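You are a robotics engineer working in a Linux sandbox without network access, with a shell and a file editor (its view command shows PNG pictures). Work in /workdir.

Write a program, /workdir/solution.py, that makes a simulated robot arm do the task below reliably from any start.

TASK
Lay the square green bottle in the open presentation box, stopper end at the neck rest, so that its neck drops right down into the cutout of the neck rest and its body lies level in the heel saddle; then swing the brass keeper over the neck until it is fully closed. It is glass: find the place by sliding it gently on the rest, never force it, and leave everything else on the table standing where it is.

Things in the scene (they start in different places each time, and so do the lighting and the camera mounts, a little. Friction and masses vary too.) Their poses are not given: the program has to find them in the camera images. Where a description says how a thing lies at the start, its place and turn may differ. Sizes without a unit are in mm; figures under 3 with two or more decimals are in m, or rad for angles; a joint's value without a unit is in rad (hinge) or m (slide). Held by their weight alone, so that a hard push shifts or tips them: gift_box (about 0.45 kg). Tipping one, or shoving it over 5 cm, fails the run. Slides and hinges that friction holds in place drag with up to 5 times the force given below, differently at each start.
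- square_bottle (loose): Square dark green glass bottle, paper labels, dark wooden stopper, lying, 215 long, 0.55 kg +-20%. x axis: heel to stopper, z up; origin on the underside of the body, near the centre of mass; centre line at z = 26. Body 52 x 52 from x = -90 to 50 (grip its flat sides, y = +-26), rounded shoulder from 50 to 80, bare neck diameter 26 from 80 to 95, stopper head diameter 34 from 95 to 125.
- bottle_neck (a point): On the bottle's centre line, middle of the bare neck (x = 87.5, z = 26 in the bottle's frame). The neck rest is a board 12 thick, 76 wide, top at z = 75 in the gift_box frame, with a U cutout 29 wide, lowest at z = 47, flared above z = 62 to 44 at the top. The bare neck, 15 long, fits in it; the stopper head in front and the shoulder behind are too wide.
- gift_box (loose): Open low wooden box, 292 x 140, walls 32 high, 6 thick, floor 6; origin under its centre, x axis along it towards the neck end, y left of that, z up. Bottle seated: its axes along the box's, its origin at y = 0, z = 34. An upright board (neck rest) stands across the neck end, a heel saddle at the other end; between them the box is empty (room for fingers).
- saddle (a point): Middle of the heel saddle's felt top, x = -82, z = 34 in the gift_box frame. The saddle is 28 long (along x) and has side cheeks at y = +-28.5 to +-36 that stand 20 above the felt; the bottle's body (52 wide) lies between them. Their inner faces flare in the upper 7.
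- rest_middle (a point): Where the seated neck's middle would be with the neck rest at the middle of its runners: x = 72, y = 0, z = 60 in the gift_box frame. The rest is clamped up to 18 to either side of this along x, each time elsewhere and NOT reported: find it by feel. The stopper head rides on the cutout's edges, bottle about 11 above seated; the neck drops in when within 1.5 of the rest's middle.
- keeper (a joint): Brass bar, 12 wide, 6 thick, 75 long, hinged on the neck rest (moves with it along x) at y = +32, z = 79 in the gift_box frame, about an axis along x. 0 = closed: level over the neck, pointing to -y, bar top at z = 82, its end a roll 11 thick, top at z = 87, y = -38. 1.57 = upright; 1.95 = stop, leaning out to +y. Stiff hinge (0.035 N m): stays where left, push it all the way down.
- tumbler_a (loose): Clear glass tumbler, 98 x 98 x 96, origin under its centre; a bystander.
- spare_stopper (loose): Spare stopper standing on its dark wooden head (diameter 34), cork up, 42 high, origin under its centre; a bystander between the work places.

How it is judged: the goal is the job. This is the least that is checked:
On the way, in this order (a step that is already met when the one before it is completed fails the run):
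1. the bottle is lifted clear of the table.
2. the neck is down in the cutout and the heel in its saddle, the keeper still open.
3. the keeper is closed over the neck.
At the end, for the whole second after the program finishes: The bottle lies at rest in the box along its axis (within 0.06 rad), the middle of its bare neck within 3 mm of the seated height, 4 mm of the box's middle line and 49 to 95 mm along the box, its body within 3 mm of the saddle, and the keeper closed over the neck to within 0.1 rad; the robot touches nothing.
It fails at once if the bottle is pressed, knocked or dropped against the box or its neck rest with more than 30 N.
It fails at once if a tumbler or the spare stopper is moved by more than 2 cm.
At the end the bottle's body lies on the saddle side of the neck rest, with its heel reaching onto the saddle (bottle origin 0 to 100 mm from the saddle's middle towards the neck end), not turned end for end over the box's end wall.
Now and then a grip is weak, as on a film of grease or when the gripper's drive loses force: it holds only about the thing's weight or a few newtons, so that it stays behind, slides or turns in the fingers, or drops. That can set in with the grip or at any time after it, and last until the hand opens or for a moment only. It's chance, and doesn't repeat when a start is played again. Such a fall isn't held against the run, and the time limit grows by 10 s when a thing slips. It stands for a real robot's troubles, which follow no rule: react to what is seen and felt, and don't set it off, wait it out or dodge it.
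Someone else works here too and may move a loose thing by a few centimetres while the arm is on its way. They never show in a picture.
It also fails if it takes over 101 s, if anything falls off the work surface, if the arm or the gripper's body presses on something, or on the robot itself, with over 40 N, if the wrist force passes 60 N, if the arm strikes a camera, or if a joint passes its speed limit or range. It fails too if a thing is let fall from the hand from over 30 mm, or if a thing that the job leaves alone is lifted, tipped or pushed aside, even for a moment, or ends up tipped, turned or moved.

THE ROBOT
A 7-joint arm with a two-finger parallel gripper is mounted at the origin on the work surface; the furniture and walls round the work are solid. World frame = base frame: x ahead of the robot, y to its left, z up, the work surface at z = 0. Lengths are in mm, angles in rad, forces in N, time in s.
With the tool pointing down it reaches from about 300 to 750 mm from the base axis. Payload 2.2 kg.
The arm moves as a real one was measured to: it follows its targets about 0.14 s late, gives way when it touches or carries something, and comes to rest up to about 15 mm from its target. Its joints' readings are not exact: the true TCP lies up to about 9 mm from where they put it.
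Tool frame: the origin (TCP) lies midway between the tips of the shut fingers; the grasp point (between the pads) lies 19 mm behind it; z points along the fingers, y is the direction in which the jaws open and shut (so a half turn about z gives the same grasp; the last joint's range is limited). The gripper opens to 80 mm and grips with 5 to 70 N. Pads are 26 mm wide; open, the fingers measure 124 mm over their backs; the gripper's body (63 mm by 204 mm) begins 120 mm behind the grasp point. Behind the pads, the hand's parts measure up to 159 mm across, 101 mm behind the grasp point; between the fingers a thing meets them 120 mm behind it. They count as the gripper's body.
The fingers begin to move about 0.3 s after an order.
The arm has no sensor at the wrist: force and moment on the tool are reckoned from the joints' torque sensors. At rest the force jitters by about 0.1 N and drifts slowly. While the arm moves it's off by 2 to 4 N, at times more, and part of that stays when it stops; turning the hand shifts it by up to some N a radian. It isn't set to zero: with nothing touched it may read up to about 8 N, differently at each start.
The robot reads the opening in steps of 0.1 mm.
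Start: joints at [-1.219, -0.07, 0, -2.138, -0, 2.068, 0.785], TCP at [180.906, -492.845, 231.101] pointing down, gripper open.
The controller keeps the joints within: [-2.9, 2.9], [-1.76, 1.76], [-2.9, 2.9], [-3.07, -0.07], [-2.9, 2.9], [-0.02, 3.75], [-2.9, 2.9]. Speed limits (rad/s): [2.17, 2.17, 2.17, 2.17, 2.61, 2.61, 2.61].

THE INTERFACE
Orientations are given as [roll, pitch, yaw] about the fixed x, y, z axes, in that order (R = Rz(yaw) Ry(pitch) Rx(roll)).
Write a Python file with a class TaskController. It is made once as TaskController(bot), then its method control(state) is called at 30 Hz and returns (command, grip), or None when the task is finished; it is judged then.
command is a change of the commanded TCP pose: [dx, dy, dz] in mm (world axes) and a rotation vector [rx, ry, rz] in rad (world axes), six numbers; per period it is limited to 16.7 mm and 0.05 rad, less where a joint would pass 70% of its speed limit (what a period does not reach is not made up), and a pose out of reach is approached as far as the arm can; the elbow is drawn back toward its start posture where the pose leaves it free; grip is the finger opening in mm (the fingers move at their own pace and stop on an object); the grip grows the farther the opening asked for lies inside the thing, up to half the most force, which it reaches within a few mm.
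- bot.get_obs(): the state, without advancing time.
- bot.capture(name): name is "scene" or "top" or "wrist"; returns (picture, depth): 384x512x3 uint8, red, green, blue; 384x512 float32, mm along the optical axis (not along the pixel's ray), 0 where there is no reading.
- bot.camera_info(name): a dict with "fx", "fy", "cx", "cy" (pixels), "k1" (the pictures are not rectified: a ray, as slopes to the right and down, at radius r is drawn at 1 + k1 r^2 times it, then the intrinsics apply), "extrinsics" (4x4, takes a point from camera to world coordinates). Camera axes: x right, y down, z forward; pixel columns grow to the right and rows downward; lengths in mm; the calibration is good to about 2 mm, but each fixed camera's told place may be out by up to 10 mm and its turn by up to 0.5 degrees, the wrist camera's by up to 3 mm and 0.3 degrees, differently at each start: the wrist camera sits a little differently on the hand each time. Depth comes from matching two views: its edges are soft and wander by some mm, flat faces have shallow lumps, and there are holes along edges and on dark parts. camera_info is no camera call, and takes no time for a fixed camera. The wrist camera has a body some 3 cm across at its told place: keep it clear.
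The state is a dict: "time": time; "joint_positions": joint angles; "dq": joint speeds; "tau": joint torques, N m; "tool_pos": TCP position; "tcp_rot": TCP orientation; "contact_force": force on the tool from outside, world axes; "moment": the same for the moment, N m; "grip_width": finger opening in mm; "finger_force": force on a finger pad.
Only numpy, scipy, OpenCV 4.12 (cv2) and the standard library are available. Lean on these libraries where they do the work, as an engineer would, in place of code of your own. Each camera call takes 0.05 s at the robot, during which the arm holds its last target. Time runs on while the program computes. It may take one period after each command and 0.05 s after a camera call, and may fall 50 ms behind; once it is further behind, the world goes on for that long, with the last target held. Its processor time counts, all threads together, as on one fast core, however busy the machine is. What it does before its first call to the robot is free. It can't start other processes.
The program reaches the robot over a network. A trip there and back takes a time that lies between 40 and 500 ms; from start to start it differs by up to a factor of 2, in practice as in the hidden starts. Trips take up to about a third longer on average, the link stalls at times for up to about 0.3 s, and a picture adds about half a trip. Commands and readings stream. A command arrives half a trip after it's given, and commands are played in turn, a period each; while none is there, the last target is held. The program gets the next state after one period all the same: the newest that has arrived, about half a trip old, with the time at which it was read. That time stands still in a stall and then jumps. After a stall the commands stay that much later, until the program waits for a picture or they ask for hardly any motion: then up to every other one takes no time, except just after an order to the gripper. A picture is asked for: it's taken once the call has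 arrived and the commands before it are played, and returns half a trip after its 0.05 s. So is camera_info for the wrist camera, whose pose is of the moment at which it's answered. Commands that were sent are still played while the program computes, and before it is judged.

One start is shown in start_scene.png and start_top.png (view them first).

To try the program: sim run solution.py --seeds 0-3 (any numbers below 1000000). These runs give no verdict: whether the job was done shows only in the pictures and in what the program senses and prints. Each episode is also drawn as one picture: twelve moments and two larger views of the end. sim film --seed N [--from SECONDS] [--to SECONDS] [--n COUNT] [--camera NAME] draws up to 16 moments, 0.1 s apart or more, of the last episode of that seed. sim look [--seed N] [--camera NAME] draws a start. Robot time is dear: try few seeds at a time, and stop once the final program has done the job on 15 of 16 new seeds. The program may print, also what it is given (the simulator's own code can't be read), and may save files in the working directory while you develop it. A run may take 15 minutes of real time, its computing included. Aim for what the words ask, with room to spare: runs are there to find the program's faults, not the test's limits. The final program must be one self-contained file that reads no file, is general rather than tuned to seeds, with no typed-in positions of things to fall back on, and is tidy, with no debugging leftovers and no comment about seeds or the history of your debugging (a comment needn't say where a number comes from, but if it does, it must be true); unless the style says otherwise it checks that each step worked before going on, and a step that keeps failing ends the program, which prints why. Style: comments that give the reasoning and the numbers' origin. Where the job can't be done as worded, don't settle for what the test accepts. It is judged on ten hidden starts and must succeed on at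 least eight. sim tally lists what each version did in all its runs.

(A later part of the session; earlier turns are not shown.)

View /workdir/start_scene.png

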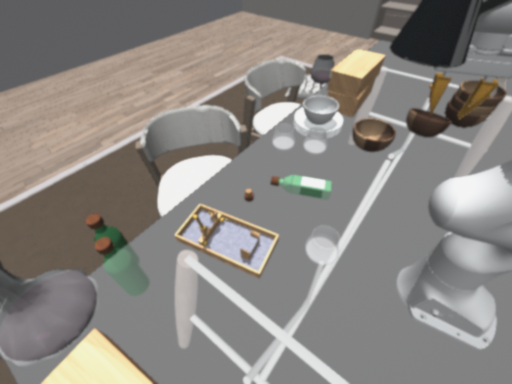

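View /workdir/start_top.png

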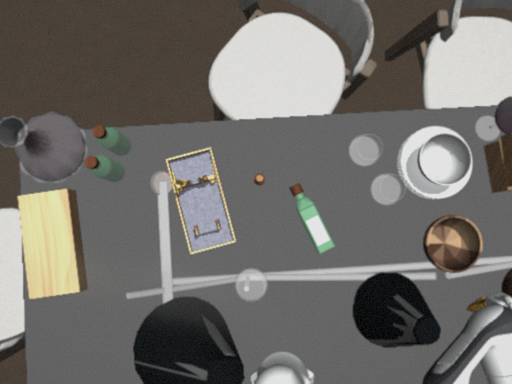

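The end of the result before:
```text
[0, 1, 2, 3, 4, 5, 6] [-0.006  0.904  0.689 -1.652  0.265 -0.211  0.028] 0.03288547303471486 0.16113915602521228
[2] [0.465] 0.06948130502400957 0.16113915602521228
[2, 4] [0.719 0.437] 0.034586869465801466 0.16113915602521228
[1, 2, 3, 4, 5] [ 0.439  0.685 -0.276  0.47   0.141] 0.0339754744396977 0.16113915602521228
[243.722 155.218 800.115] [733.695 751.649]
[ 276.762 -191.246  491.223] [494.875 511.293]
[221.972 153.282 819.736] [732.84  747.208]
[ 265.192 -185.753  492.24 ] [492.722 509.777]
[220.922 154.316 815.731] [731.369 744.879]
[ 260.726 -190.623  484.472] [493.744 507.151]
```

```bash
cd /workdir; cat > solution.py <<'E'
"""Lay the square bottle in the presentation box and close the keeper over its neck.

Outline
  1. Find box and bottle roughly in the overhead camera; duck under the pendant lamp.
  2. Measure each with the wrist camera by fitting its known shape to the depth points.
     Bottle and box are compared within one picture, so the errors of the joint readings
     and of the camera mount (9 and 3 mm) cancel.
  3. Grip the body, rest the stopper head lightly on the neck rest a little short of the
     place, slide forward until the neck drops in, check by camera, let go.
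  4. Push the keeper over with the shut fingers, check by camera.

Units are mm, rad, N, s. A hand pose is [x, y, z, yaw, roll, tilt]: with all angles zero the
fingers point down and tool x points along world x; tilt leans the wrist back against tool x
(about the jaws' axis), roll leans it sideways. Frames are 4x4 matrices.
"""
import itertools

import cv2
import numpy as np
from scipy import ndimage
from scipy.optimize import least_squares
from scipy.spatial import cKDTree
from scipy.spatial.transform import Rotation

DT = 1 / 30

# ---- Sizes from the task description. The bottle's frame is put on its centre line here. ----
NECK_X = 87.5          # middle of the bare neck along the bottle
SEATED_Z = 60.0        # height of the seated bottle's centre line in the box
RIDE = 11.0            # how much higher it lies with the stopper head on the cutout's edges
REST_X, REST_PLAY = 72.0, 18.0
HINGE_Y, HINGE_Z = 32.0, 79.0
PAD_DEPTH = 19.0       # from the TCP back to the grasp point

# ---- Choices ----
GRASP_X = -2.0         # the shape's centre of volume is 4 mm behind the origin: grip close to it
OPEN, HOLD, SHUT = 78.0, 40.0, 0.0   # HOLD lies far enough inside the 52 mm body for full grip
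OVER_KEEPER = 185.0    # bottle's centre line in transit; the upright keeper reaches z = 155
CARRY_Z = 130.0        # bottle's centre line after the lift: underside above the 96 mm tumblers
SHORT = 4.5            # the slide starts this far short of the place: surely on the stopper head
GOOD_CLEARANCE = 25.0  # clearance to obstacles beyond which more is not worth a detour


class Failure(Exception):
    """The job cannot be continued."""


class Setback(Exception):
    """A step went wrong in a way that a fresh look and another try can mend."""


# =================================== Frames and poses ===================================

DOWN = Rotation.from_euler('x', np.pi)


def frame(position=(0, 0, 0), rotvec=(0, 0, 0)):
    out = np.eye(4)
    out[:3, :3] = Rotation.from_rotvec(rotvec).as_matrix()
    out[:3, 3] = position
    return out


def into(f, points):
    """World points expressed in frame f."""
    return (points - f[:3, 3]) @ f[:3, :3]


def out_of(f, points):
    """Points of frame f expressed in the world."""
    return np.asarray(points) @ f[:3, :3].T + f[:3, 3]


def heading(f):
    return np.arctan2(f[1, 0], f[0, 0])


def wrap(angle):
    return (angle + np.pi) % (2 * np.pi) - np.pi


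def difference(a, b):
    """Distance and angle between two frames."""
    d = np.linalg.inv(a) @ b
    return np.linalg.norm(d[:3, 3]), Rotation.from_matrix(d[:3, :3]).magnitude()


def hand_frame(pose):
    """Frame of one hand pose, or of an array of them."""
    pose = np.asarray(pose, float)
    out = np.zeros(pose.shape[:-1] + (4, 4))
    out[..., :3, :3] = (Rotation.from_euler('ZXY', pose[..., 3:] * [1, 1, -1]) * DOWN).as_matrix()
    out[..., :3, 3] = pose[..., :3]
    out[..., 3, 3] = 1
    return out


def hand_pose(f, near_yaw):
    """Hand pose of a frame; the yaw is not wrapped, as it tells how far joint 7 is wound."""
    yaw, roll, pitch = (Rotation.from_matrix(f[:3, :3]) * DOWN).as_euler('ZXY')
    return np.r_[f[:3, 3], near_yaw + wrap(yaw - near_yaw), roll, -pitch]


def raised(pose, dz):
    return pose + [0, 0, dz, 0, 0, 0]


def backed_off(pose, distance):
    """The pose drawn back along the fingers."""
    return pose - np.r_[distance * hand_frame(pose)[:3, 2], 0, 0, 0]


# ======================================== Shapes ========================================
# Signed distance functions. Figures that the task does not give (shoulder profile, lining,
# the rest's foot and its clamp knobs) were read off the wrist camera's depth pictures.

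def corner(*excess):
    """Signed distance to the intersection of slabs, given the excess over each."""
    e = np.stack(excess)
    return np.sqrt((np.maximum(e, 0) ** 2).sum(0)) + np.minimum(e.max(0), 0)


def bottle_distance(p):
    x, y, z = p[:, 0], np.abs(p[:, 1]), np.abs(p[:, 2])
    half = np.interp(x, [51, 76, 80], [26, 21.3, 19])       # the shoulder narrows ...
    round_ = np.interp(x, [51, 76, 80], [3, 21.3, 19])      # ... and turns from square to round
    body = corner(corner(y - half + round_, z - half + round_) - round_, np.abs(x + 5) - 85)
    radius = np.hypot(y, z)
    neck = corner(radius - 13, np.abs(x - NECK_X) - 10)
    stopper = corner(radius - 17, np.abs(x - 110) - 15)
    return np.minimum(body, np.minimum(neck, stopper))


def tray_distance(p):
    """The box without its rest, and the table that it stands on."""
    x, y, z = p[:, 0], np.abs(p[:, 1]), p[:, 2]
    outside = np.maximum(np.abs(x) - 146, y - 70)
    return np.minimum.reduce([
        z, corner(outside, z - 7), corner(np.abs(outside + 3) - 3, z - 32),
        corner(np.abs(x + 82) - 14, y - 36, z - 34),
        corner(np.abs(x + 82) - 14, np.abs(y - 32.25) - 3.75, z - 54)])


def rest_distance(p, rest_x):
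    x, y, z = p[:, 0] - rest_x, np.abs(p[:, 1]), p[:, 2]
    cutout = np.where(z < 61.5, np.hypot(y, z - 61.5) - 14.5,
                      (y - np.interp(z, [62, 75], [14.5, 22])) * 0.87)
    return np.minimum.reduce([
        corner(np.abs(x) - 6, y - 38, z - 75, -cutout),
        corner(np.abs(x) - 6, y - 58, z - 39),
        corner(np.abs(x + 11) - 5, np.hypot(y - 45, z - 22) - 7)])


def keeper_distance(p, rest_x, angle):
    x, y, z = p[:, 0] - rest_x, p[:, 1] - HINGE_Y, p[:, 2] - HINGE_Z
    along = -y * np.cos(angle) + z * np.sin(angle)
    above = y * np.sin(angle) + z * np.cos(angle)
    bar = corner(np.abs(along - 35) - 35, np.abs(above) - 3)
    roll = np.hypot(along - 70, above - 2.5) - 5.5
    return corner(np.minimum(bar, roll), np.abs(x) - 6)


class Box:
    """Where the box stands, where its rest is clamped and how far its keeper is open."""

    def __init__(self, f, rest_x=None, keeper=None):
        self.frame, self.rest_x, self.keeper = f, rest_x, keeper

    def seat(self, dx=0.0, dz=0.0):
        """Frame of the seated bottle, moved by dx along the box and dz up."""
        return self.frame @ frame([self.rest_x - NECK_X + dx, 0, SEATED_Z + dz])

    def keeper_point(self, radius, angle, above=0.0):
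        """World point at a radius along the keeper and a height above its middle plane."""
        return out_of(self.frame, [
            self.rest_x or REST_X,
            HINGE_Y - radius * np.cos(angle) + above * np.sin(angle),
            HINGE_Z + radius * np.sin(angle) + above * np.cos(angle)])

    def keeper_points(self):
        angles = [1.57, 1.95] if self.keeper is None else [self.keeper]
        return np.array([self.keeper_point(r, a) for a in angles for r in range(0, 76, 15)])


# ======================================== Vision ========================================

CELL = 4.0                                   # the overhead camera's pixel is 3 mm on the table
MAP_ORIGIN = np.array([120.0, -480.0])       # the map covers the table within the arm's reach
MAP_SHAPE = (190, 290)
TEMPLATE_XY = np.mgrid[-45:46, -45:46].reshape(2, -1).T * CELL


class View:
    """One picture as world points with their colours, without the robot's own fingers."""

    def __init__(self, picture, depth, rays, camera, hand, opening):
        valid = depth > 0
        points = out_of(camera, rays[valid] * depth[valid][:, None])
        x, y, z = into(hand, points).T
        fingers = (np.abs(x) < 24) & (np.abs(np.abs(y) - opening / 2 - 15) < 17) & (z < 8)
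        keep = ~fingers & (points[:, 2] > -25) & (points[:, 2] < 300)
        self.points = points[keep]
        r, g, b = picture[valid][keep].astype(np.float32).T
        # Colours as shares of the brightness, so that shadows do not change them.
        total = r + g + b + 15
        self.green = np.clip(((g - np.maximum(r, b)) / total - 0.02) / 0.05, 0, 1)
        self.wood = np.clip(((r - b) / total - 0.05) / 0.1, 0, 1) * (r > g)
        self.hand = hand

    def level(self):
        """Take out a fixed camera's height error by fitting the table's plane."""
        p = self.points[::23]
        p = p[np.abs(p[:, 2] - np.median(p[:, 2])) < 15]
        plane = least_squares(lambda c: p[:, :2] @ c[:2] / 1000 + c[2] - p[:, 2], np.zeros(3),
                              loss='cauchy', f_scale=3).x
        self.points[:, 2] -= self.points[:, :2] @ plane[:2] / 1000 + plane[2]

    def plan_view(self, values, use):
        """Mean of the values over each map cell, 0 where nothing was seen."""
        cells = np.rint((self.points[:, :2] - MAP_ORIGIN) / CELL).astype(int)
        use = use & (cells >= 0).all(1) & (cells < MAP_SHAPE).all(1)
        index = np.ravel_multi_index(cells[use].T, MAP_SHAPE)
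        size = np.prod(MAP_SHAPE)
        mean = np.bincount(index, values[use], size) / np.maximum(np.bincount(index, None, size), 1)
        return mean.reshape(MAP_SHAPE).astype(np.float32)


def match(plan, template, yaws, near=None, radius=None):
    """Best flat frame and score of a template(x, y) on a plan view, optionally near a point."""
    padded = cv2.copyMakeBorder(plan, 45, 45, 45, 45, cv2.BORDER_CONSTANT, value=0)
    cell_xy = np.moveaxis(np.indices(MAP_SHAPE), 0, -1) * CELL + MAP_ORIGIN
    allowed = True if near is None else np.linalg.norm(cell_xy - near[:2], axis=-1) < radius
    best_score, best = -np.inf, None
    for yaw in yaws:
        c, s = np.cos(yaw), np.sin(yaw)
        kernel = template(*(TEMPLATE_XY @ [[c, -s], [s, c]]).T).reshape(91, 91)
        score = cv2.matchTemplate(padded, kernel.astype(np.float32), cv2.TM_CCORR)
        score = np.where(allowed, score / kernel[kernel > 0].sum(), -np.inf)
        cell = np.unravel_index(score.argmax(), MAP_SHAPE)
        if score[cell] > best_score:
            best_score, best = score[cell], frame([*cell_xy[cell], 0], [0, 0, yaw])
    return best, best_score


def rim_template(x, y, rest_x=None):
    """Wood along the rim (and the rest's foot, if its place is known), none beside it."""
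    off = np.abs(np.maximum(np.abs(x) - 143, np.abs(y) - 67))
    if rest_x is not None:
        off = np.minimum(off, np.maximum(np.abs(x - rest_x), np.abs(y) - 58))
    return np.interp(off, [2, 7, 12, 16], [1, -0.4, -0.4, 0])


def bottle_template(x, y):
    """Something raised within the bottle's outline and nothing in a band round it."""
    outside = np.maximum(np.abs(y) - np.interp(x, [50, 80, 95], [26, 15, 17]),
                         np.abs(x - 17.5) - 107.5)
    return np.interp(outside, [-2, 3, 14, 18], [1, -0.8, -0.8, 0])


def support(distances, scale=1.5):
    """Soft count of the points that lie on a surface."""
    return np.exp(-0.5 * (distances / scale) ** 2).sum()


def thinned(points, count):
    return points[::max(1, len(points) // count)]


def fit_shape(points, start, distance, scales, extra=(), prior=None):
    """Robust fit of a frame, and of extra shape parameters, to points on distance() = 0.

    A weak pull towards the start keeps what the picture does not show from wandering.
    Turns are scaled by 100 mm, the size of the things, to be comparable with shifts.
    """
    def moved(v):
        return start @ frame(v[:3], v[3:6] / 100)

    first = np.r_[np.zeros(6), extra]
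    pull = np.full(len(first), 0.1) if prior is None else np.asarray(prior)
    v = first
    for scale in scales:
        v = least_squares(
            lambda v: np.r_[distance(into(moved(v), points), *v[6:]), pull * (v - first)],
            v + 1e-3, loss='cauchy', f_scale=scale, xtol=1e-3, ftol=1e-4, max_nfev=15).x
    return moved(v), v[6:]


def upright(f):
    """The square bottle looks the same on each side: choose the frame whose z points up."""
    return max((f @ frame(rotvec=[k * np.pi / 2, 0, 0]) for k in range(4)), key=lambda g: g[2, 2])


def refine_bottle(view, guess, reach=14.0):
    """The bottle's frame near a guess, or None if the points there do not show the bottle."""
    near = view.points[np.linalg.norm(view.points - guess[:3, 3], axis=1) < 150]
    f = guess
    for band, scales in ((reach, (4, 2)), (5, (1,))):
        local = into(f, near)
        points = thinned(near[(bottle_distance(local) < band) & (local[:, 2] > -5)], 2500)
        if len(points) < 150:
            return None
        f, _ = fit_shape(points, f, bottle_distance, scales[:1])
        # Only shoulder and stopper fix the place along the axis, with false minima: scan it.
        local = into(f, points)
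        shift = max(np.arange(-band, band + 1),
                    key=lambda s: support(bottle_distance(local - [s, 0, 0])))
        f, _ = fit_shape(points, f @ frame([shift, 0, 0]), bottle_distance, scales[-1:])
    local = into(f, points)
    on = np.abs(bottle_distance(local)) < 2.5
    body, neck = on & (local[:, 0] < 50), on & (local[:, 0] > 80)
    return upright(f) if on.mean() > 0.75 and body.sum() > 100 and neck.sum() > 25 else None


def spot_bottle(view):
    """Rough frame of the lying bottle anywhere in a view, or None."""
    z = view.points[:, 2]
    everything = np.ones(len(z), bool)
    # The tall green bottles that stand on the table are told apart by their height.
    tall = ndimage.maximum_filter(view.plan_view((z > 150) * view.green, everything), 21) > 0.3
    green = view.plan_view(view.green * (z > 15), z < 150) * ~tall
    if green.sum() < 60:
        return None
    # Label and stopper are not green: they count where they are raised and next to green.
    beside = ndimage.maximum_filter(ndimage.uniform_filter(green, 3), 23) > 0.4
    plan = green + view.plan_view((z > 33) * 1.0, z < 150) * beside
    f, score = match(plan, bottle_template, np.arange(0, 2 * np.pi, np.pi / 30))
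    if score < 0.45:
        return None
    x, y, z = into(f, view.points).T
    top = (np.abs(y) < 16) & (np.abs(x + 20) < 60) & (z < 150)
    if top.sum() < 30:
        return None
    slope, height = np.polyfit(x[top], z[top], 1)
    return f @ frame([0, 0, max(height - 26, 26)], [0, -np.arctan(slope), 0])


def spot_box(view):
    """Rough place of the box anywhere in the overhead view, or None."""
    f, score = match(view.plan_view(view.wood, view.points[:, 2] < 100), rim_template,
                     np.arange(0, np.pi, 0.04))
    if score < 0.2:
        return None
    # The rim is the same both ways round; the neck end is the one with more wood and brass.
    x, y, _ = into(f, view.points).T
    inside = (np.abs(y) < 56) & (np.abs(np.abs(x) - REST_X) < 30)
    if view.wood[inside & (x > 0)].sum() < view.wood[inside & (x < 0)].sum():
        f = f @ frame(rotvec=[0, 0, np.pi])
    return Box(f)


def refine_box(view, box, bottle=None):
    """The box in a wrist view, or None. It may have been moved some cm since it was last seen."""
    free = np.linalg.norm(view.points - box.frame[:3, 3], axis=1) < 260
    if bottle is not None:
        free &= bottle_distance(into(bottle, view.points)) > 6
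    found = fit_box(view.points[free], box.frame, box.rest_x)
    if found is None:
        plan = view.plan_view(view.wood, free & (view.points[:, 2] < 85))
        f, _ = match(plan, lambda x, y: rim_template(x, y, box.rest_x),
                     heading(box.frame) + np.arange(-0.48, 0.5, 0.04), box.frame[:3, 3], 90)
        f[2, 3] = box.frame[2, 3]
        found = fit_box(view.points[free], f, box.rest_x)
    if found is not None and found.keeper is None:
        found.keeper = box.keeper
    return found


def fit_box(world, f, rest_x):
    def distance(p, rest):
        return np.minimum(tray_distance(p), rest_distance(p, rest))

    def around(f, margin):
        p = into(f, world)
        near = (np.abs(p[:, 0]) < 146 + margin) & (np.abs(p[:, 1]) < 70 + margin) & (p[:, 2] < 80)
        # Floor and table are most of the picture but tell only the height: few of them will do.
        return (thinned(world[near & (p[:, 2] > 16)], 3000),
                thinned(world[near & (p[:, 2] <= 16)], 500))

    high, low = around(f, 15)
    if len(high) < 300:
        return None
    pull = [0.1] * 6 + [0.1 if rest_x is None else 3.0]
    if rest_x is None:
        f, _ = fit_shape(np.r_[high, low], f, tray_distance, (4, 1.5))
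        p = into(f, high)
        rest_x = max(REST_X + np.arange(-REST_PLAY - 2, REST_PLAY + 3),
                     key=lambda r: support(rest_distance(p, r)))
    f, _ = fit_shape(np.r_[high, low], f, distance, (3,), [rest_x], pull)
    high, low = around(f, 5)
    f, (rest_x,) = fit_shape(np.r_[high, low], f, distance, (1,), [rest_x], pull)
    p = into(f, high)
    on = np.abs(distance(p, rest_x)) < 2
    on_rest = np.abs(rest_distance(p, rest_x)) < 2
    if len(high) < 300 or on.mean() < 0.6 or on_rest.sum() < 60:
        return None
    p = into(f, world)
    p = thinned(p[(np.abs(p[:, 0] - rest_x) < 9) & (p[:, 2] > 77)
                  & (np.hypot(p[:, 1] - HINGE_Y, p[:, 2] - HINGE_Z) > 15)], 600)
    angles = np.arange(-0.1, 2.05, 0.015)
    votes = [support(keeper_distance(p, rest_x, a)) for a in angles]
    return Box(f, rest_x, angles[np.argmax(votes)] if max(votes) > 40 else None)


# ================================ Arm model and clearance ================================

# Modified DH parameters (a, d, alpha) of a Franka arm; they reproduce the reported TCP.
LINKS = [(0, 333, 0), (0, 0, -np.pi / 2), (0, 316, np.pi / 2), (82.5, 0, np.pi / 2),
         (-82.5, 384, -np.pi / 2), (0, 0, np.pi / 2), (88, 0, np.pi / 2)]
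TOOL = frame([0, 0, 312.3], [0, 0, -np.pi / 4])
# The controller's ranges, except that joint 4 is also kept from stretching the arm right out.
JOINT_LOW = np.array([-2.9, -1.76, -2.9, -3.07, -2.9, -0.02, -2.9])
JOINT_HIGH = np.array([2.9, 1.76, 2.9, -0.85, 2.9, 3.75, 2.9])
# In logged motions the controller's spare freedom drew joints 3 and 5 to zero in this ratio.
ELBOW_PULL = np.array([0, 0, 1, 0, 0.6, 0, 0])

# Two solid pendant lamps belong to the room and hang in the arm's way: cones given as
# (x, y, rim height, rim radius). They were surveyed with the fixed cameras, and the radii of
# the forearm below were then trimmed to agree with light touches on the lower lamp.
LAMPS = [(271, -194, 488, 81), (232, 154, 722, 112)]
LAMP_TAPER = 0.35


def chain(a, b, radius, count):
    return np.c_[np.linspace(a, b, count), np.full(count, radius)]


ARM_SPHERES = {  # index of the link's frame: spheres (x, y, z, radius)
    2: np.r_[chain((0, 0, -220), (0, 0, -70), 62, 4), chain((0, 0, -70), (82, 55, 0), 58, 4)],
    3: np.r_[chain((0, 0, -55), (0, 0, 55), 58, 3), chain((0, 0, 55), (-82, 90, 0), 52, 6)],
    4: np.r_[chain((0, 0, -290), (0, 0, -215), 47, 6), chain((0, 30, -215), (0, 85, -130), 30, 5),
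             chain((0, 85, -130), (0, 90, 0), 33, 6), chain((0, 70, 0), (0, 80, 0), 52, 2)],
    5: np.r_[chain((0, 0, -10), (0, 0, 10), 50, 2), chain((88, 35, 0), (88, -100, 0), 47, 6)]}
# The hand's body, the parts below it and the camera, in the tool frame.
HAND_SPHERES = np.r_[chain((0, -72, -172), (0, 72, -172), 36, 5),
                     chain((0, -60, -140), (0, 60, -140), 24, 5), [[79, -17, -184, 20]]]
BOTTLE_SPHERES = np.r_[chain((-70, 0, 0), (55, 0, 0), 30, 6), chain((85, 0, 0), (112, 0, 0), 19, 2)]

# The way from the start to the work passes under the lower lamp, where the upright hand does
# not fit. Laid over on its side it clears the lamp by 25 mm or more in the arm model, with
# the fingertips above a tumbler's height. (distance from base, bearing, z, roll, tilt)
UNDER_THE_LAMP = [(470, -1.45, 200, 0, 0), (390, -1.58, 120, -0.6, 0.38),
                  (390, -1.35, 120, -0.6, 0.38), (390, -1.1, 120, -0.6, 0.38),
                  (390, -0.85, 120, -0.6, 0.38), (390, -0.6, 120, -0.6, 0.38),
                  (390, -0.4, 122, -0.6, 0.38), (425, -0.15, 160, -0.3, 0.35),
                  (470, 0.1, 180, 0, 0.3)]


def finger_spheres(opening):
    return np.array([(x, side * (opening / 2 + r), z, r) for x in (-8, 8) for side in (-1, 1)
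                     for z, r in ((-5, 4), (-22, 6), (-45, 8), (-70, 10), (-95, 11))])


def forward(q):
    """Frames of the seven links and of the tool for an array of joint vectors."""
    frames, f = [], np.eye(4)
    for (a, d, alpha), angle in zip(LINKS, q.T):
        c, s, ca, sa = np.cos(angle), np.sin(angle), np.cos(alpha), np.sin(alpha)
        step = np.tile(np.array([[0, 0, 0, a], [0, 0, -sa, -d * sa], [0, 0, ca, d * ca],
                                 [0, 0, 0, 1.0]]), (len(q), 1, 1))
        step[:, :3, 0] = np.c_[c, s * ca, s * sa]
        step[:, :3, 1] = np.c_[-s, c * ca, c * sa]
        f = f @ step
        frames.append(f)
    return frames + [f @ TOOL]


def postures(poses):
    """Joints at which the arm would come to rest for each pose, and whether they are usable."""
    goal = hand_frame(poses)
    bearing = np.arctan2(poses[:, 1], poses[:, 0])
    q = np.tile([0, 0.3, 0, -2.1, 0, 2.4, 0.0], (len(poses), 1))
    q[:, 0], q[:, 6] = bearing, np.pi / 4 + bearing - poses[:, 3]
    for gain in [0.25] * 11 + [0] * 2:
        frames = forward(q)
        tool = frames[-1]
        axes = np.stack([f[:, :3, 2] for f in frames[:7]], 1)
        levers = (tool[:, None, :3, 3] - np.stack([f[:, :3, 3] for f in frames[:7]], 1)) / 1000
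        jt = np.concatenate([np.cross(axes, levers), axes], 2)
        turn = Rotation.from_matrix(goal[:, :3, :3] @ tool[:, :3, :3].transpose(0, 2, 1))
        error = np.c_[(goal[:, :3, 3] - tool[:, :3, 3]) / 1000, turn.as_rotvec()]
        pull = -gain * ELBOW_PULL * q
        wanted = error - np.einsum('nji,nj->ni', jt, pull)
        gram = jt.transpose(0, 2, 1) @ jt + 1e-5 * np.eye(6)
        step = pull + (jt @ np.linalg.solve(gram, wanted[..., None]))[..., 0]
        q += step / np.maximum(1, np.abs(step).max(1, keepdims=True) / 0.4)
    usable = ((q > JOINT_LOW + 0.07) & (q < JOINT_HIGH - 0.07)).all(1)
    return q, usable & (np.linalg.norm(error, axis=1) < 0.005)


def placed(frames, spheres):
    """Centres of the spheres in each of the frames."""
    return spheres[:, :3] @ frames[:, :3, :3].transpose(0, 2, 1) + frames[:, None, :3, 3]


def arm_clearance(poses):
    """Gap between the arm and the lamps at each pose; very negative if it is out of reach."""
    q, usable = postures(poses)
    frames = forward(q)
    centres = np.concatenate([placed(frames[k], s) for k, s in ARM_SPHERES.items()], 1)
    radii = np.concatenate([s[:, 3] for s in ARM_SPHERES.values()])
    gap = np.full(len(poses), np.inf)
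    for x, y, rim_z, rim_radius in LAMPS:
        out = np.hypot(centres[..., 0] - x, centres[..., 1] - y) - rim_radius
        up = centres[..., 2] - rim_z
        flank = (out + LAMP_TAPER * up) / np.hypot(1, LAMP_TAPER)
        off_rim = (out > 0) & (up < LAMP_TAPER * out)
        distance = np.where(off_rim, np.hypot(out, up), np.maximum(flank, -up))
        gap = np.minimum(gap, (distance - radii).min(1))
    return np.where(usable, gap, -500)


def sphere_clearance(poses, spheres, obstacles):
    """Gap between spheres fixed to the hand and a tree of obstacle points, at each pose."""
    distance, _ = obstacles.query(placed(hand_frame(poses), spheres), distance_upper_bound=80)
    return (np.minimum(distance, 80) - spheres[:, 3]).min(1)


def crowding(gap):
    """Cost of a gap: none when it is ample, growing quickly as it closes."""
    return np.maximum(GOOD_CLEARANCE - gap, 0) ** 2 / GOOD_CLEARANCE


def standing_things(view, box, bottle):
    """Points on whatever stands on the table, other than the bottle and the box."""
    p = view.points[view.points[:, 2] > 18]
    x, y, _ = into(box.frame, p).T
    p = p[((np.abs(x) > 160) | (np.abs(y) > 84)) & (bottle_distance(into(bottle, p)) > 14)]
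    # One point per 10 mm cube that holds several: that drops the stray points along edges.
    cubes, counts = np.unique(np.rint(p / 10).astype(int), axis=0, return_counts=True)
    return cubes[counts >= 4] * 10.0


# ====================================== Controller ======================================

class TaskController:
    """The job is one generator, run(); every `yield` in it lets one control period pass."""

    def __init__(self, bot):
        self.bot = bot
        self.job = self.run()
        self.state = None
        self.target = None           # the pose that the hand is meant to have
        self.trim = np.zeros(6)      # added to it to make up for sag and joint friction
        self.sent = None             # the frame last commanded
        self.grip = SHUT
        self.forces = []
        self.rays = {}
        self.mount = None            # the wrist camera's frame on the hand
        self.delay = 0.35            # from a command until its effect is read back
        self.box = None
        self.clutter = None
        self.held = None             # the bottle's frame in the tool frame while it is held
        self.picked_at = None

    def control(self, state):
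        self.state = state
        self.forces = self.forces[-29:] + [np.array(state['contact_force'])]
        if self.target is None:
            self.target = hand_pose(self.hand(), state['tcp_rot'][2])
            self.sent = hand_frame(self.target)
        try:
            next(self.job)
        except StopIteration:
            return None
        except Failure as why:
            self.say(f'giving up: {why}')
            return None
        # The step is kept within the limits for a period; what is left over follows later.
        wanted = hand_frame(self.target + self.trim)
        shift = wanted[:3, 3] - self.sent[:3, 3]
        turn = Rotation.from_matrix(wanted[:3, :3] @ self.sent[:3, :3].T).as_rotvec()
        share = 1 / max(1, np.linalg.norm(shift) / 15, np.linalg.norm(turn) / 0.048)
        self.sent[:3, :3] = Rotation.from_rotvec(share * turn).as_matrix() @ self.sent[:3, :3]
        self.sent[:3, 3] += share * shift
        return np.r_[shift, turn] * share, self.grip

    def say(self, text):
        print(f"[{self.state['time']:5.1f} s] {text}")

    # ------------------------------------- Sensing -------------------------------------

    def hand(self):
        turn = Rotation.from_euler('xyz', self.state['tcp_rot'])
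        return frame(self.state['tool_pos'], turn.as_rotvec())

    def pose(self):
        return hand_pose(self.hand(), self.target[3])

    def force(self, periods=5):
        return np.mean(self.forces[-periods:], axis=0)

    def arm_is_pressed(self):
        """Joint 1's torque that the force on the tool does not explain.

        In free motion it stayed within 2.5 N m; 5.5 N m is about 15 N on the forearm.
        """
        s = self.state
        by_tool = np.cross(np.array(s['tool_pos']) / 1000, s['contact_force'])[2] + s['moment'][2]
        return abs(s['tau'][0] + by_tool) > 5.5

    def look(self, name='wrist'):
        picture, depth = self.bot.capture(name)
        self.state = self.bot.get_obs()
        if name != 'wrist' or self.mount is None:
            asked = self.state['time']
            info = self.bot.camera_info(name)
            camera = np.array(info['extrinsics'])
            if name not in self.rays:
                matrix = np.array([[info['fx'], 0, info['cx']], [0, info['fy'], info['cy']],
                                   [0, 0, 1]])
                pixels = np.indices(depth.shape)[::-1].reshape(2, -1).T.astype(np.float32)
                slopes = cv2.undistortPoints(pixels[:, None], matrix,
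                                             np.array([info['k1'], 0, 0, 0]))[:, 0]
                self.rays[name] = np.c_[slopes, np.ones(len(slopes))].reshape(*depth.shape, 3)
            if name == 'wrist':
                # The mount is fixed, so it is asked for once; that also times a network trip,
                # to which the arm's own 0.14 s and some margin are added.
                self.mount = np.linalg.inv(self.hand()) @ camera
                self.delay = np.clip(self.bot.get_obs()['time'] - asked, 0.1, 0.6) + 0.2
        if name == 'wrist':
            camera = self.hand() @ self.mount
        view = View(picture, depth, self.rays[name], camera, self.hand(), self.state['grip_width'])
        if name != 'wrist':
            view.level()
        return view

    def update_box(self, view, bottle=None):
        """Measure the box anew; returns how far its rest is from where it was thought to be."""
        found = refine_box(view, self.box, bottle)
        if found is None:
            raise Setback('the box is not recognised in the wrist camera')
        known = self.box.rest_x is not None
        shift = difference(self.box.seat(), found.seat())[0] if known else np.inf
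        self.box = found
        return shift

    # -------------------------------------- Motion --------------------------------------

    def wait(self, seconds):
        for _ in range(round(seconds / DT)):
            yield

    def move(self, *poses, speed=240.0, force_limit=None):
        """Go through the poses, at most 1.15 rad/s in the hand's turn and in any joint."""
        way = np.array([self.target, *poses])
        q, _ = postures(way)
        legs = np.diff(way, axis=0)
        durations = np.max([np.linalg.norm(legs[:, :3], axis=1) / speed,
                            np.linalg.norm(legs[:, 3:], axis=1) / 1.15,
                            np.abs(np.diff(q, axis=0)).max(1) / 1.15], axis=0) + 1e-6
        times = np.r_[0, np.cumsum(durations)]
        # A running mean over the samples gives soft starts, stops and corners.
        ramp = int(np.clip(times[-1] / DT, 3, 11))
        clock = np.arange(-ramp, times[-1] / DT + ramp) * DT
        samples = np.array([np.interp(clock, times, column) for column in way.T]).T
        samples = ndimage.uniform_filter1d(samples, ramp, axis=0, mode='nearest')
        unloaded = self.force()
        for self.target in samples[ramp // 2 + 1:len(samples) - ramp // 2 + 1]:
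            yield
            yield from self.watch(unloaded, force_limit)
        self.target = way[-1]

    def watch(self, unloaded=None, force_limit=None):
        """Stop and give way if the arm or the hand meets something, or the bottle is lost."""
        if self.arm_is_pressed():
            # The only thing that the forearm can meet is the lamp on its right.
            self.target = self.pose() + [0, 30, 0, 0, 0, 0]
            self.trim[:] = 0
            yield from self.wait(0.8)
            raise Setback('the arm touched something')
        if force_limit and np.linalg.norm(self.force(3) - unloaded) > force_limit:
            self.target = raised(self.pose(), 10)
            yield from self.wait(0.6)
            raise Setback('the hand met something')
        if self.held is not None and self.state['grip_width'] < HOLD + 3:
            self.held = None
            raise Setback('the bottle slipped out of the fingers')

    def correct(self, axes=1.0):
        """One step of integral control on the pose, as fast as the loop's delay allows."""
        error = self.target - self.pose()
        # Friction holds the arm within about 3.5 mm and 0.02 rad of its command, so small
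        # errors are weighted up to cross that dead band in reasonable time.
        small = np.array([1, 1, 1, 0.006, 0.006, 0.006])
        push = error + np.clip(error, -small, small)
        limit = 18 * small
        self.trim = np.clip(self.trim + 0.4 / self.delay * DT * push * axes, -limit, limit)
        return error

    def settle(self, within=1.5, timeout=2.0, force_limit=None):
        """Let the arm arrive, and trim it to within some mm (turns count at a 130 mm lever)."""
        unloaded = self.force()
        for period in range(round((self.delay + timeout) / DT)):
            yield
            yield from self.watch(unloaded, force_limit)
            if period * DT > self.delay - 0.05:
                error = np.abs(self.correct()) * [1, 1, 1, 130, 130, 130]
                if error.max() < within and np.abs(self.state['dq']).max() < 0.03:
                    return

    def set_fingers(self, opening):
        """Order an opening and wait until the fingers have stopped."""
        self.grip = opening
        yield from self.wait(0.3 + self.delay)
        widths = []
        while len(widths) < 4 or (np.ptp(widths[-4:]) > 0.25 and len(widths) < 60):
            widths.append(self.state['grip_width'])
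            yield

    # ------------------------------------- Planning -------------------------------------

    def obstacles(self, with_box=False):
        points = [self.clutter, self.box.keeper_points()]
        if with_box:
            p = np.mgrid[-144:145:6, -66:67:6, 30:76:11].reshape(3, -1).T.astype(float)
            solid = np.minimum(tray_distance(p), rest_distance(p, self.box.rest_x or REST_X)) < 1.5
            points.append(out_of(self.box.frame, p[solid]))
        return cKDTree(np.concatenate(points))

    def travel(self, goal):
        """Go to a pose by the way that best avoids the lamps and what stands on the table."""
        start = self.target
        ways = [[start, goal]]
        # Detours over the middle of the table, where the hand can turn clear of the lamp.
        for spot, turned in itertools.product(((500, 30), (520, 130), (560, 230)), (0, 0.5, 1)):
            via = start + turned * (goal - start)
            via[:3] = *spot, max(start[2], goal[2])
            ways.append([start, via, goal])
        # Rising first, or sinking last, takes the hand over the keeper.
        rise = goal[2] - start[2]
        ways += [[start, raised(start, rise), *w[1:]] if rise > 0 else
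                 [*w[:-1], raised(goal, -rise), goal] for w in ways]
        spheres = np.r_[HAND_SPHERES, finger_spheres(self.state['grip_width'])]
        if self.held is not None:
            spheres = np.r_[spheres, np.c_[out_of(self.held, BOTTLE_SPHERES[:, :3]),
                                           BOTTLE_SPHERES[:, 3]]]
        lengths, samples = [], []
        for way in ways:
            legs = np.abs(np.diff(way, axis=0)) * [1, 1, 1, 200, 200, 200]
            along = np.r_[0, np.cumsum(np.linalg.norm(legs, axis=1) + 1e-6)]
            at = np.linspace(0, along[-1], 18)[1:-1]
            samples.append(np.array([np.interp(at, along, c) for c in np.transpose(way)]).T)
            lengths.append(along[-1])
        poses = np.concatenate(samples)
        gaps = np.minimum(arm_clearance(poses), sphere_clearance(poses, spheres, self.obstacles()))
        gaps = gaps.reshape(len(ways), -1).min(1)
        best = np.argmin(crowding(gaps) + 0.015 * np.array(lengths))
        yield from self.move(*ways[best][1:])

    def best_of(self, options, penalties, spheres, obstacles):
        """Of several lists of poses, the one with the least crowding plus penalty."""
        poses = np.concatenate(options)
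        gaps = np.minimum(arm_clearance(poses), sphere_clearance(poses, spheres, obstacles))
        gaps = gaps.reshape(len(options), -1).min(1)
        best = np.argmin(crowding(gaps) + penalties)
        if gaps[best] < -15:
            raise Failure('there is no posture in which the arm can get there')
        return options[best]

    def box_viewpoint(self):
        """A pose from which the wrist camera has the whole box in view, fingers above the keeper."""
        choices = list(itertools.product((0.3, 0.15), (0, -0.2), (0, 25)))
        options = [[np.r_[out_of(self.box.frame, [10, y, 170]), heading(self.box.frame), roll, tilt]]
                   for tilt, roll, y in choices]
        penalties = [10 * (0.3 - tilt - roll) + y / 25 for tilt, roll, y in choices]
        return self.best_of(options, penalties, HAND_SPHERES, self.obstacles())[0]

    def holding(self, bottle, held):
        """The hand pose that puts a bottle, held so, at a frame in or over the box."""
        return hand_pose(bottle @ np.linalg.inv(held), heading(self.box.frame))

    def plan_grasp(self, bottle, view=None):
        """The grasp pose that suits both the bottle's place and the box's.

        The wrist camera is always on the stopper's side. Tilt is free, as the pads stay flat
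        on the glass; about 0.3 gives the best view of neck and rest. Roll (to keep off the
        lamp) and skew (for the yaws that joint 7 cannot reach) are last resorts: the closing
        jaws then turn the bottle into line.
        """
        def held(tilt, roll=0.0, skew=0.0):
            hand = hand_frame([GRASP_X, 0, 3 + 30 * abs(roll), skew, roll, tilt])
            return np.linalg.inv(hand @ frame([0, 0, PAD_DEPTH]))

        tilts = (0.45, 0.3, 0.15, 0.0, -0.15, -0.3)
        stations = [self.box.seat(), self.box.seat(dz=35), self.box.seat(dz=OVER_KEEPER - SEATED_Z)]
        at_box = arm_clearance(np.array([self.holding(s, held(t)) for t in tilts for s in stations]))
        at_box = dict(zip(tilts, at_box.reshape(len(tilts), -1).min(1)))

        # Joint 7 allows yaws from 2.1 rad right to 3.7 rad left of the bearing: 0.8 is the middle.
        middle = np.arctan2(bottle[1, 3], bottle[0, 3]) + np.pi / 4
        skews = [0.0]
        if abs(wrap(heading(bottle) - middle)) > 2.5:
            skews += [-0.45, -0.3, -0.15, 0.15, 0.3, 0.45]
        things = self.obstacles(with_box=True)
        options, penalties = [], []
        for tilt, roll, skew in itertools.product(tilts, (0, -0.12, 0.12, -0.24, 0.24), skews):
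            if abs(roll) + abs(skew) > 0.46:
                continue
            pose = hand_pose(bottle @ np.linalg.inv(held(tilt, roll, skew)), middle)
            options.append([pose, backed_off(pose, 60), raised(pose, CARRY_Z - 26)])
            penalty = crowding(at_box[tilt]) + 8 * abs(tilt - 0.3) + 45 * abs(roll) + 45 * abs(skew)
            if skew:
                swung = out_of(bottle @ frame(rotvec=[0, 0, skew]), BOTTLE_SPHERES[:, :3])
                penalty += 2 * crowding((things.query(swung)[0] - BOTTLE_SPHERES[:, 3]).min())
            penalties.append(penalty)
        return self.best_of(options, penalties, np.r_[HAND_SPHERES, finger_spheres(OPEN)], things)[0]

    # ------------------------------------- The job -------------------------------------

    def run(self):
        view = self.look('top')
        self.box, bottle = spot_box(view), spot_bottle(view)
        if self.box is None or bottle is None:
            raise Failure('box or bottle not found in the overhead picture')
        self.clutter = standing_things(view, self.box, bottle)
        try:
            yield from self.move(*[[r * np.cos(b), r * np.sin(b), z, b, roll, tilt]
                                   for r, b, z, roll, tilt in UNDER_THE_LAMP], speed=220)
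        except Setback as why:
            raise Failure(f'on the way under the lamp {why}')
        self.grip = OPEN
        yield from self.persist('measuring the box', lambda _: self.survey_box(), 3)
        yield from self.persist('laying the bottle in',
                                lambda attempt: self.lay_bottle(None if attempt else bottle), 5)
        yield from self.persist('closing the keeper', lambda _: self.close_keeper(), 3)
        self.say('done: the bottle is seated and the keeper closed')

    def persist(self, name, step, attempts):
        for attempt in range(attempts):
            try:
                yield from step(attempt)
                return
            except Setback as why:
                self.say(f'{name}: {why}')
        raise Failure(f'{name} failed {attempts} times')

    def survey_box(self):
        """Look into the box from above; returns the bottle's frame if it lies at its seat."""
        yield from self.travel(self.box_viewpoint())
        yield from self.settle(within=8)
        view = self.look()
        bottle = refine_bottle(view, self.box.seat()) if self.picked_at is not None else None
        self.update_box(view, bottle)
        return bottle

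    def misfit(self, bottle):
        """Offsets of the neck and of the heel from their seated places, in the box's axes."""
        points = np.array([[NECK_X, 0, 0], [-70, 0, 0]])
        return into(self.box.seat(), out_of(bottle, points)) - points

    def is_seated(self, bottle, slack=0.0):
        """Tolerances: the play in cutout and saddle (1.5, 2.5 mm) plus the camera's error."""
        neck, heel = np.abs(self.misfit(bottle))
        return (neck < [3.5, 3.5, 2.5 + slack]).all() and (heel[1:] < [5, 2.5 + slack]).all()

    def lay_bottle(self, bottle):
        """From wherever things are: get the bottle seated, let go of it and check."""
        if self.held is not None:
            yield from self.put_back()
        if bottle is None:
            bottle = yield from self.find_bottle()
        if not self.is_seated(bottle):
            yield from self.pick(bottle)
            yield from self.carry()
            yield from self.slide_home()
            yield from self.let_go()
        bottle = yield from self.survey_box()
        if bottle is None or not self.is_seated(bottle):
            raise Setback('the bottle is not seated after letting go')
        self.say(f'seated; neck and heel are off by {self.misfit(bottle).round(1).tolist()} mm')

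    def find_bottle(self):
        """After a mishap: rise clear of everything and look for the bottle with each camera."""
        self.grip = OPEN
        if self.target[2] < 150:
            yield from self.move(raised(self.target, 150 - self.target[2]))
        yield from self.settle(within=8)
        view = self.look()
        bottle = spot_bottle(view)
        bottle = None if bottle is None else refine_bottle(view, bottle)
        if bottle is not None and np.linalg.norm(into(self.box.frame, bottle[:3, 3])) > 250:
            return bottle
        # A bottle that fell on the box may have pushed it.
        seated = yield from self.survey_box()
        for found in (seated, bottle):
            if found is not None:
                return found
        for name in ('wrist', 'top', 'scene'):
            bottle = spot_bottle(self.look(name))
            if bottle is not None:
                return bottle
        raise Setback('the bottle is in none of the pictures')

    def measure_bottle(self, guess):
        view = self.look()
        bottle = refine_bottle(view, guess)
        if bottle is None:
            bottle = spot_bottle(view)
            bottle = None if bottle is None else refine_bottle(view, bottle)
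        if bottle is None:
            raise Setback('the bottle is not recognised in the wrist camera')
        # What stands round the bottle is taken from this close and recent view.
        seen = standing_things(view, self.box, bottle)
        close = np.linalg.norm(seen - bottle[:3, 3], axis=1) < 200
        self.clutter = np.unique(np.r_[self.clutter, seen[close]], axis=0)
        self.clutter = self.clutter[bottle_distance(into(bottle, self.clutter)) > 14]
        return bottle

    def pick(self, bottle):
        self.grip = OPEN
        grasp = self.plan_grasp(bottle)
        yield from self.travel(backed_off(grasp, 115))
        # Come down in stages, and to the grasp only once the bottle has kept its place between
        # two pictures, as someone may move it. At 60 mm the fingertips are still above it.
        for stage in range(5):
            yield from self.settle(within=8 if stage == 0 else 2.5)
            before, bottle = bottle, self.measure_bottle(bottle)
            shift, turn = difference(before, bottle)
            if stage > 0 and shift < 6 and turn < 0.05:
                grasp = hand_pose(bottle @ np.linalg.inv(before) @ hand_frame(grasp), grasp[3])
                break
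            grasp = self.plan_grasp(bottle)
            if np.abs(grasp[3:] - self.target[3:]).max() > 0.5 or shift > 50:
                yield from self.move(backed_off(self.target, 40))
                yield from self.travel(backed_off(grasp, 115))
            yield from self.move(backed_off(grasp, 60))
        else:
            raise Setback('the bottle does not keep its place')
        yield from self.move(backed_off(grasp, 48), grasp, speed=70, force_limit=12)
        yield from self.settle(within=2, timeout=1, force_limit=12)
        yield from self.set_fingers(HOLD)
        width = self.state['grip_width']
        self.say(f"gripped at {width:.1f} mm with {self.state['finger_force']:.0f} N")
        self.picked_at = grasp
        self.held = np.linalg.inv(self.hand()) @ bottle
        if abs(width - 52) > 4:
            yield from self.let_go()
            raise Setback('the fingers are not flat on the body')

        # A short lift shows whether the grip holds, while a fall would still be harmless.
        lifted = raised(grasp, 25)
        lifted[4] = 0
        yield from self.move(lifted, speed=60)
        yield from self.settle(within=8)
        now = self.measure_held()[1]
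        if now[2, 3] - bottle[2, 3] < 10 or abs(now[2, 0] - bottle[2, 0]) > 0.12:
            raise Setback('the bottle slips in the fingers')

    def measure_held(self):
        """Measure how the bottle sits in the fingers; returns the view and the bottle's frame."""
        view = self.look()
        guess = view.hand @ self.held
        # It can only slide or pitch between the pads: try the last known place, then pitched ones.
        for pitch in (0, -0.25, 0.25, -0.55, 0.55):
            bottle = refine_bottle(view, guess @ frame(rotvec=[0, pitch, 0]))
            if bottle is not None:
                self.held = np.linalg.inv(view.hand) @ bottle
                return view, bottle
        raise Setback('the bottle is not where it was in the fingers')

    def carry(self):
        """Bring the bottle just above the rest, lined up with the box and a little short."""
        bottle = hand_frame(self.target) @ self.held
        yield from self.move(raised(self.target, max(CARRY_Z - bottle[2, 3], 0)))
        above = self.holding(self.box.seat(-SHORT, OVER_KEEPER - SEATED_Z), self.held)
        yield from self.travel(above)
        # 22 mm above riding height, the stopper is just over the board's top and the body over
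        # the cheeks. The last picture there must agree with the one before it.
        for stage in range(5):
            yield from self.settle(within=8 if stage == 0 else 1.5)
            before = self.held
            view, bottle = self.measure_held()
            moved = self.update_box(view, bottle)
            slid, turned = difference(before, self.held)
            self.say(f'over the box: bottle slid {slid:.1f} mm, turned {turned:.3f} rad; '
                     f'box off by {moved:.1f} mm')
            if turned > 0.3 or slid > 18:
                raise Setback('the bottle slips in the fingers')
            ready = self.holding(self.box.seat(-SHORT, RIDE + 22), self.held)
            yield from self.move(np.r_[ready[:2], self.target[2], ready[3:]], speed=80)
            yield from self.move(ready, speed=110, force_limit=12)
            if stage > 0 and moved < 4 and slid < 3 and turned < 0.03:
                return
        raise Setback('bottle or box does not keep its place')

    def creep(self, goal, speed, force_limit, unloaded, stop=lambda: False):
        """Move slowly to a pose until the force along the way reaches a limit or stop() is true.

        The hand's turn and its place across the box are kept trimmed meanwhile.
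        """
        start = self.target
        way = goal[:3] - start[:3]
        length = np.linalg.norm(way) + 1e-6
        periods = int(np.ceil(length / speed / DT))
        for period in range(1, periods + round(self.delay / DT)):
            self.target = start + (goal - start) * min(period / periods, 1)
            yield
            yield from self.watch(unloaded, 18)
            if (unloaded - self.force()) @ way / length > force_limit or stop():
                return

    def slide_home(self):
        """Rest the stopper head on the cutout's edges and slide forward until the neck drops."""
        for attempt in range(3):
            def at(dx, dz):
                return self.holding(self.box.seat(dx, dz), held)

            def height():
                return into(self.box.seat(), (self.hand() @ held)[:3, 3])[2]

            held = self.held
            yield from self.move(at(-SHORT, RIDE + 6), speed=35, force_limit=10)
            yield from self.settle(within=1.0, force_limit=10)
            yield from self.wait(0.2)
            unloaded = self.force()
            yield from self.creep(at(-SHORT, RIDE - 6), 9, 3.5, unloaded)
            self.say(f'resting at {height():.1f} mm, {(self.force() - unloaded).round(1)} N')
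            pressed = self.target[2] - at(-SHORT, 0)[2]
            yield from self.creep(at(5, pressed), 4, 5, unloaded, lambda: height() < RIDE - 4)
            self.say(f'slid to {height():.1f} mm, {(self.force() - unloaded).round(1)} N')
            yield from self.creep(raised(self.target, -6 - pressed), 9, 6, unloaded)
            self.say(f'lowered to {height():.1f} mm, {(self.force() - unloaded).round(1)} N')
            view, bottle = self.measure_held()
            self.update_box(view, bottle)
            self.say(f'misfit {self.misfit(bottle).round(1).tolist()}')
            if self.is_seated(bottle, slack=1.5):
                return
            yield from self.move(raised(self.target, 22), speed=40)
        yield from self.let_go()
        raise Setback('the neck does not drop into the cutout')

    def let_go(self):
        self.held = None
        yield from self.set_fingers(OPEN)
        # The trim that carried the bottle's weight is no longer wanted.
        self.target, self.trim = self.pose(), np.zeros(6)
        yield from self.move(backed_off(self.target, 60), speed=120)

    def put_back(self):
        """Lay a badly held bottle down where it was picked up, so that it can be gripped anew."""
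        try:
            if np.linalg.norm(self.target[:2] - self.picked_at[:2]) > 20:
                yield from self.move(raised(self.target, max(OVER_KEEPER - self.target[2], 0)))
                yield from self.travel(raised(self.picked_at, OVER_KEEPER - 26))
            if self.target[2] > self.picked_at[2] + 60:
                yield from self.move(raised(self.picked_at, 60), speed=90)
            yield from self.wait(self.delay)
            yield from self.creep(self.picked_at, 30, 10, self.force())
        except Setback as why:
            if self.held is not None:
                raise
            self.say(f'while putting the bottle back: {why}')
        yield from self.let_go()

    def close_keeper(self):
        """Swing the keeper shut with the fingertips, following its arc, and press it home."""
        if self.box.keeper is None:
            yield from self.survey_box()
        box = self.box
        opened = 1.95 if box.keeper is None else box.keeper
        self.grip = SHUT
        # The fingertips stay on the flat of the bar, inside the roll at radius 70. While the bar
        # is steep it is the fingers' back that pushes, about 5 mm from the TCP.
        arc = [box.keeper_point(np.interp(a, [0.4, 1.2], [52, 58]), a, 3 + 5 * np.sin(a))
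               for a in np.linspace(opened, 0.15, 12)]
        behind = box.keeper_point(58, opened, 30)
        points = [np.r_[behind[:2], 170], behind, *arc, box.keeper_point(52, 0, -6)]
        choices = list(itertools.product((0, 0.15, 0.3), (0, -0.15, -0.3)))
        options = [[np.r_[p, heading(box.frame), roll, tilt] for p in points]
                   for tilt, roll in choices]
        way = self.best_of(options, [10 * tilt - 5 * roll for tilt, roll in choices],
                           HAND_SPHERES, self.obstacles())
        yield from self.travel(way[0])
        yield from self.move(way[1], speed=100, force_limit=12)
        yield from self.settle(within=2.5)
        unloaded = self.force()
        yield from self.move(*way[2:-1], speed=45, force_limit=15)
        yield from self.creep(way[-1], 15, 10, unloaded)
        self.say(f'keeper pressed with {(self.force() - unloaded).round(1)} N')
        yield from self.move(raised(self.target, 60), speed=120)
        self.grip = OPEN
        bottle = yield from self.survey_box()
        if bottle is None or not self.is_seated(bottle):
            raise Failure('the bottle has left its seat')
        if self.box.keeper is None or self.box.keeper > 0.05:
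            raise Setback(f'the keeper stands at {self.box.keeper} rad')
E
cat > mkdev.py <<'E'
import sys
s=open('solution.py').read()
s+='''

import pickle, time as _t
_Base=TaskController
class TaskController(_Base):
    def __init__(s,bot):
        super().__init__(bot); s.log=[]; s.pics=[]; s.said=[]
        class B:
            def capture(_,n):
                r=bot.capture(n); s.pics.append([n,r[0],r[1],bot.get_obs()]); return r
            def __getattr__(_,k): return getattr(bot,k)
        s.bot=B()
    def say(s,t):
        super().say(t); s.said.append((s.state['time'],t))
    def look(s,name='wrist'):
        v=super().look(name); s.pics[-1]+= [s.mount if name=='wrist' else s.bot.camera_info(name), None if s.box is None else (s.box.frame,s.box.rest_x,s.box.keeper), s.held]; return v
    def control(s,st):
        try: r=super().control(st)
        except Exception:
            import traceback; print(traceback.format_exc()); r=None
        s.log.append((st,s.target.copy(),s.trim.copy(),None if s.box is None else (s.box.frame,s.box.rest_x,s.box.keeper),s.held))
        if r is None:
            n=f'/workdir/d/r{int(_t.time()*100)%10**7}.pkl'; print(n)
            pickle.dump(dict(log=s.log,pics=s.pics,rays=s.rays,said=s.said),open(n,'wb'))
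        return r
'''
if len(sys.argv)>1: s+=open(sys.argv[1]).read()
open('dev.py','w').write(s)
E
cat > t0.py <<'E'
from solution import *
import pickle,glob,time
np.set_printoptions(suppress=True,linewidth=200,precision=3)
def rays(info):
    m=np.array([[info['fx'],0,info['cx']],[0,info['fy'],info['cy']],[0,0,1]]);px=np.indices((384,512))[::-1].reshape(2,-1).T.astype(np.float32)
    s=cv2.undistortPoints(px[:,None],m,np.array([info['k1'],0,0,0]))[:,0];return np.c_[s,np.ones(len(s))].reshape(384,512,3)
def hf(st):return frame(st['tool_pos'],Rotation.from_euler('xyz',st['tcp_rot']).as_rotvec())
def mk(im,d,i,st):return View(im,d,rays(i),i['extrinsics'],hf(st),st['grip_width'])
def sh(f):return None if f is None else np.r_[f[:3,3],Rotation.from_matrix(f[:3,:3]).as_euler('xyz')]
if __name__=='__main__':
  for f in sorted(glob.glob('d/p0*'))[::-1]:
    o=pickle.load(open(f,'rb'));t=time.process_time();v=mk(*o['top'],o['st']);v.level();box=spot_box(v);b=spot_bottle(v);c=standing_things(v,box,b);print(sh(box.frame),sh(b),len(c),time.process_time()-t)
    v=mk(*o['scene'],o['st']);v.level();print(sh(spot_bottle(v)))
  for p in pickle.load(open('d/p1.pkl','rb'))[1]:
    t=time.process_time();r=refine_box(mk(*p),box);print(sh(r.frame),r.rest_x,r.keeper,sh(r.seat()),time.process_time()-t)
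  for p in pickle.load(open('d/p2.pkl','rb'))[1]:
    t=time.process_time();v=mk(*p);print(sh(refine_bottle(v,b)),time.process_time()-t,sh(spot_bottle(v)))
  w=np.array([[180.9,-492.8,231,-1.219,0,0]]+[[r*np.cos(b),r*np.sin(b),z,b,ro,t] for r,b,z,ro,t in UNDER_THE_LAMP])
  P=np.concatenate([np.linspace(a,b,5) for a,b in zip(w[:-1],w[1:])]);print(arm_clearance(P).round());print(postures(w)[0])
E
python3 t0.py
```

```text
[452.   256.     0.     0.     0.     0.24] [ 464.    -104.      26.       0.      -0.009    1.361] 2304 0.8614099019999999
[ 476.    -120.      26.132    0.       0.017    1.361]
[ 568.    -112.       0.       0.       0.      -0.262] [540.    260.     26.      0.      0.047  -2.723] 2164 0.6663311099999998
[528.    256.     26.102   0.      0.011  -2.723]
[ 562.228 -119.189    1.352   -0.001   -0.008   -0.24 ] 87.9816479975469 1.8649999999999998 [ 562.271 -119.135   61.354   -0.001   -0.008   -0.24 ] 0.5659835859999998
[ 562.188 -118.373    1.491   -0.001   -0.007   -0.24 ] 87.48385921382467 1.8649999999999998 [ 561.751 -118.225   61.489   -0.001   -0.007   -0.24 ] 0.8625651620000001
[ 562.045 -117.64     1.545    0.      -0.008   -0.238] 87.71357655620652 1.8649999999999998 [ 561.809 -117.599   61.545    0.      -0.008   -0.238] 0.7378475489999996
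[540.097 255.43   26.765   0.012   0.012  -2.747] 0.5291044079999994 [540.    256.     27.09    0.      0.009  -2.723]
[539.61  256.059  26.833   0.008   0.013  -2.745] 0.5933682649999996 [540.    256.     27.12    0.      0.009  -2.723]
[539.417 257.079  26.995   0.014   0.013  -2.741] 0.5384934639999992 [528.    252.     26.943   0.      0.015  -2.723]
[36. 45. 56. 68. 81. 81. 40. 32. 48. 50. 50. 50. 52. 54. 55. 55. 49. 45. 43. 42. 42. 42. 42. 42. 42. 42. 43. 45. 49. 54. 54. 61. 68. 76. 76. 76. 79. 75. 72. 70. 70. 72. 76. 77. 68.]
[[-1.219 -0.07   0.    -2.138  0.     2.068  0.785]
 [-1.45  -0.201  0.    -2.367  0.     2.166  0.785]
 [-1.417 -0.37   0.2   -2.892 -1.043  2.432  1.876]
 [-1.187 -0.37   0.2   -2.892 -1.043  2.432  1.876]
 [-0.937 -0.37   0.2   -2.892 -1.043  2.432  1.876]
 [-0.687 -0.37   0.2   -2.892 -1.043  2.432  1.876]
 [-0.437 -0.37   0.2   -2.892 -1.043  2.432  1.876]
 [-0.238 -0.378  0.203 -2.892 -1.034  2.43   1.867]
 [-0.191 -0.494  0.181 -2.872 -0.528  2.649  1.3  ]
 [ 0.1   -0.383  0.    -2.714 -0.     2.63   0.785]]
```

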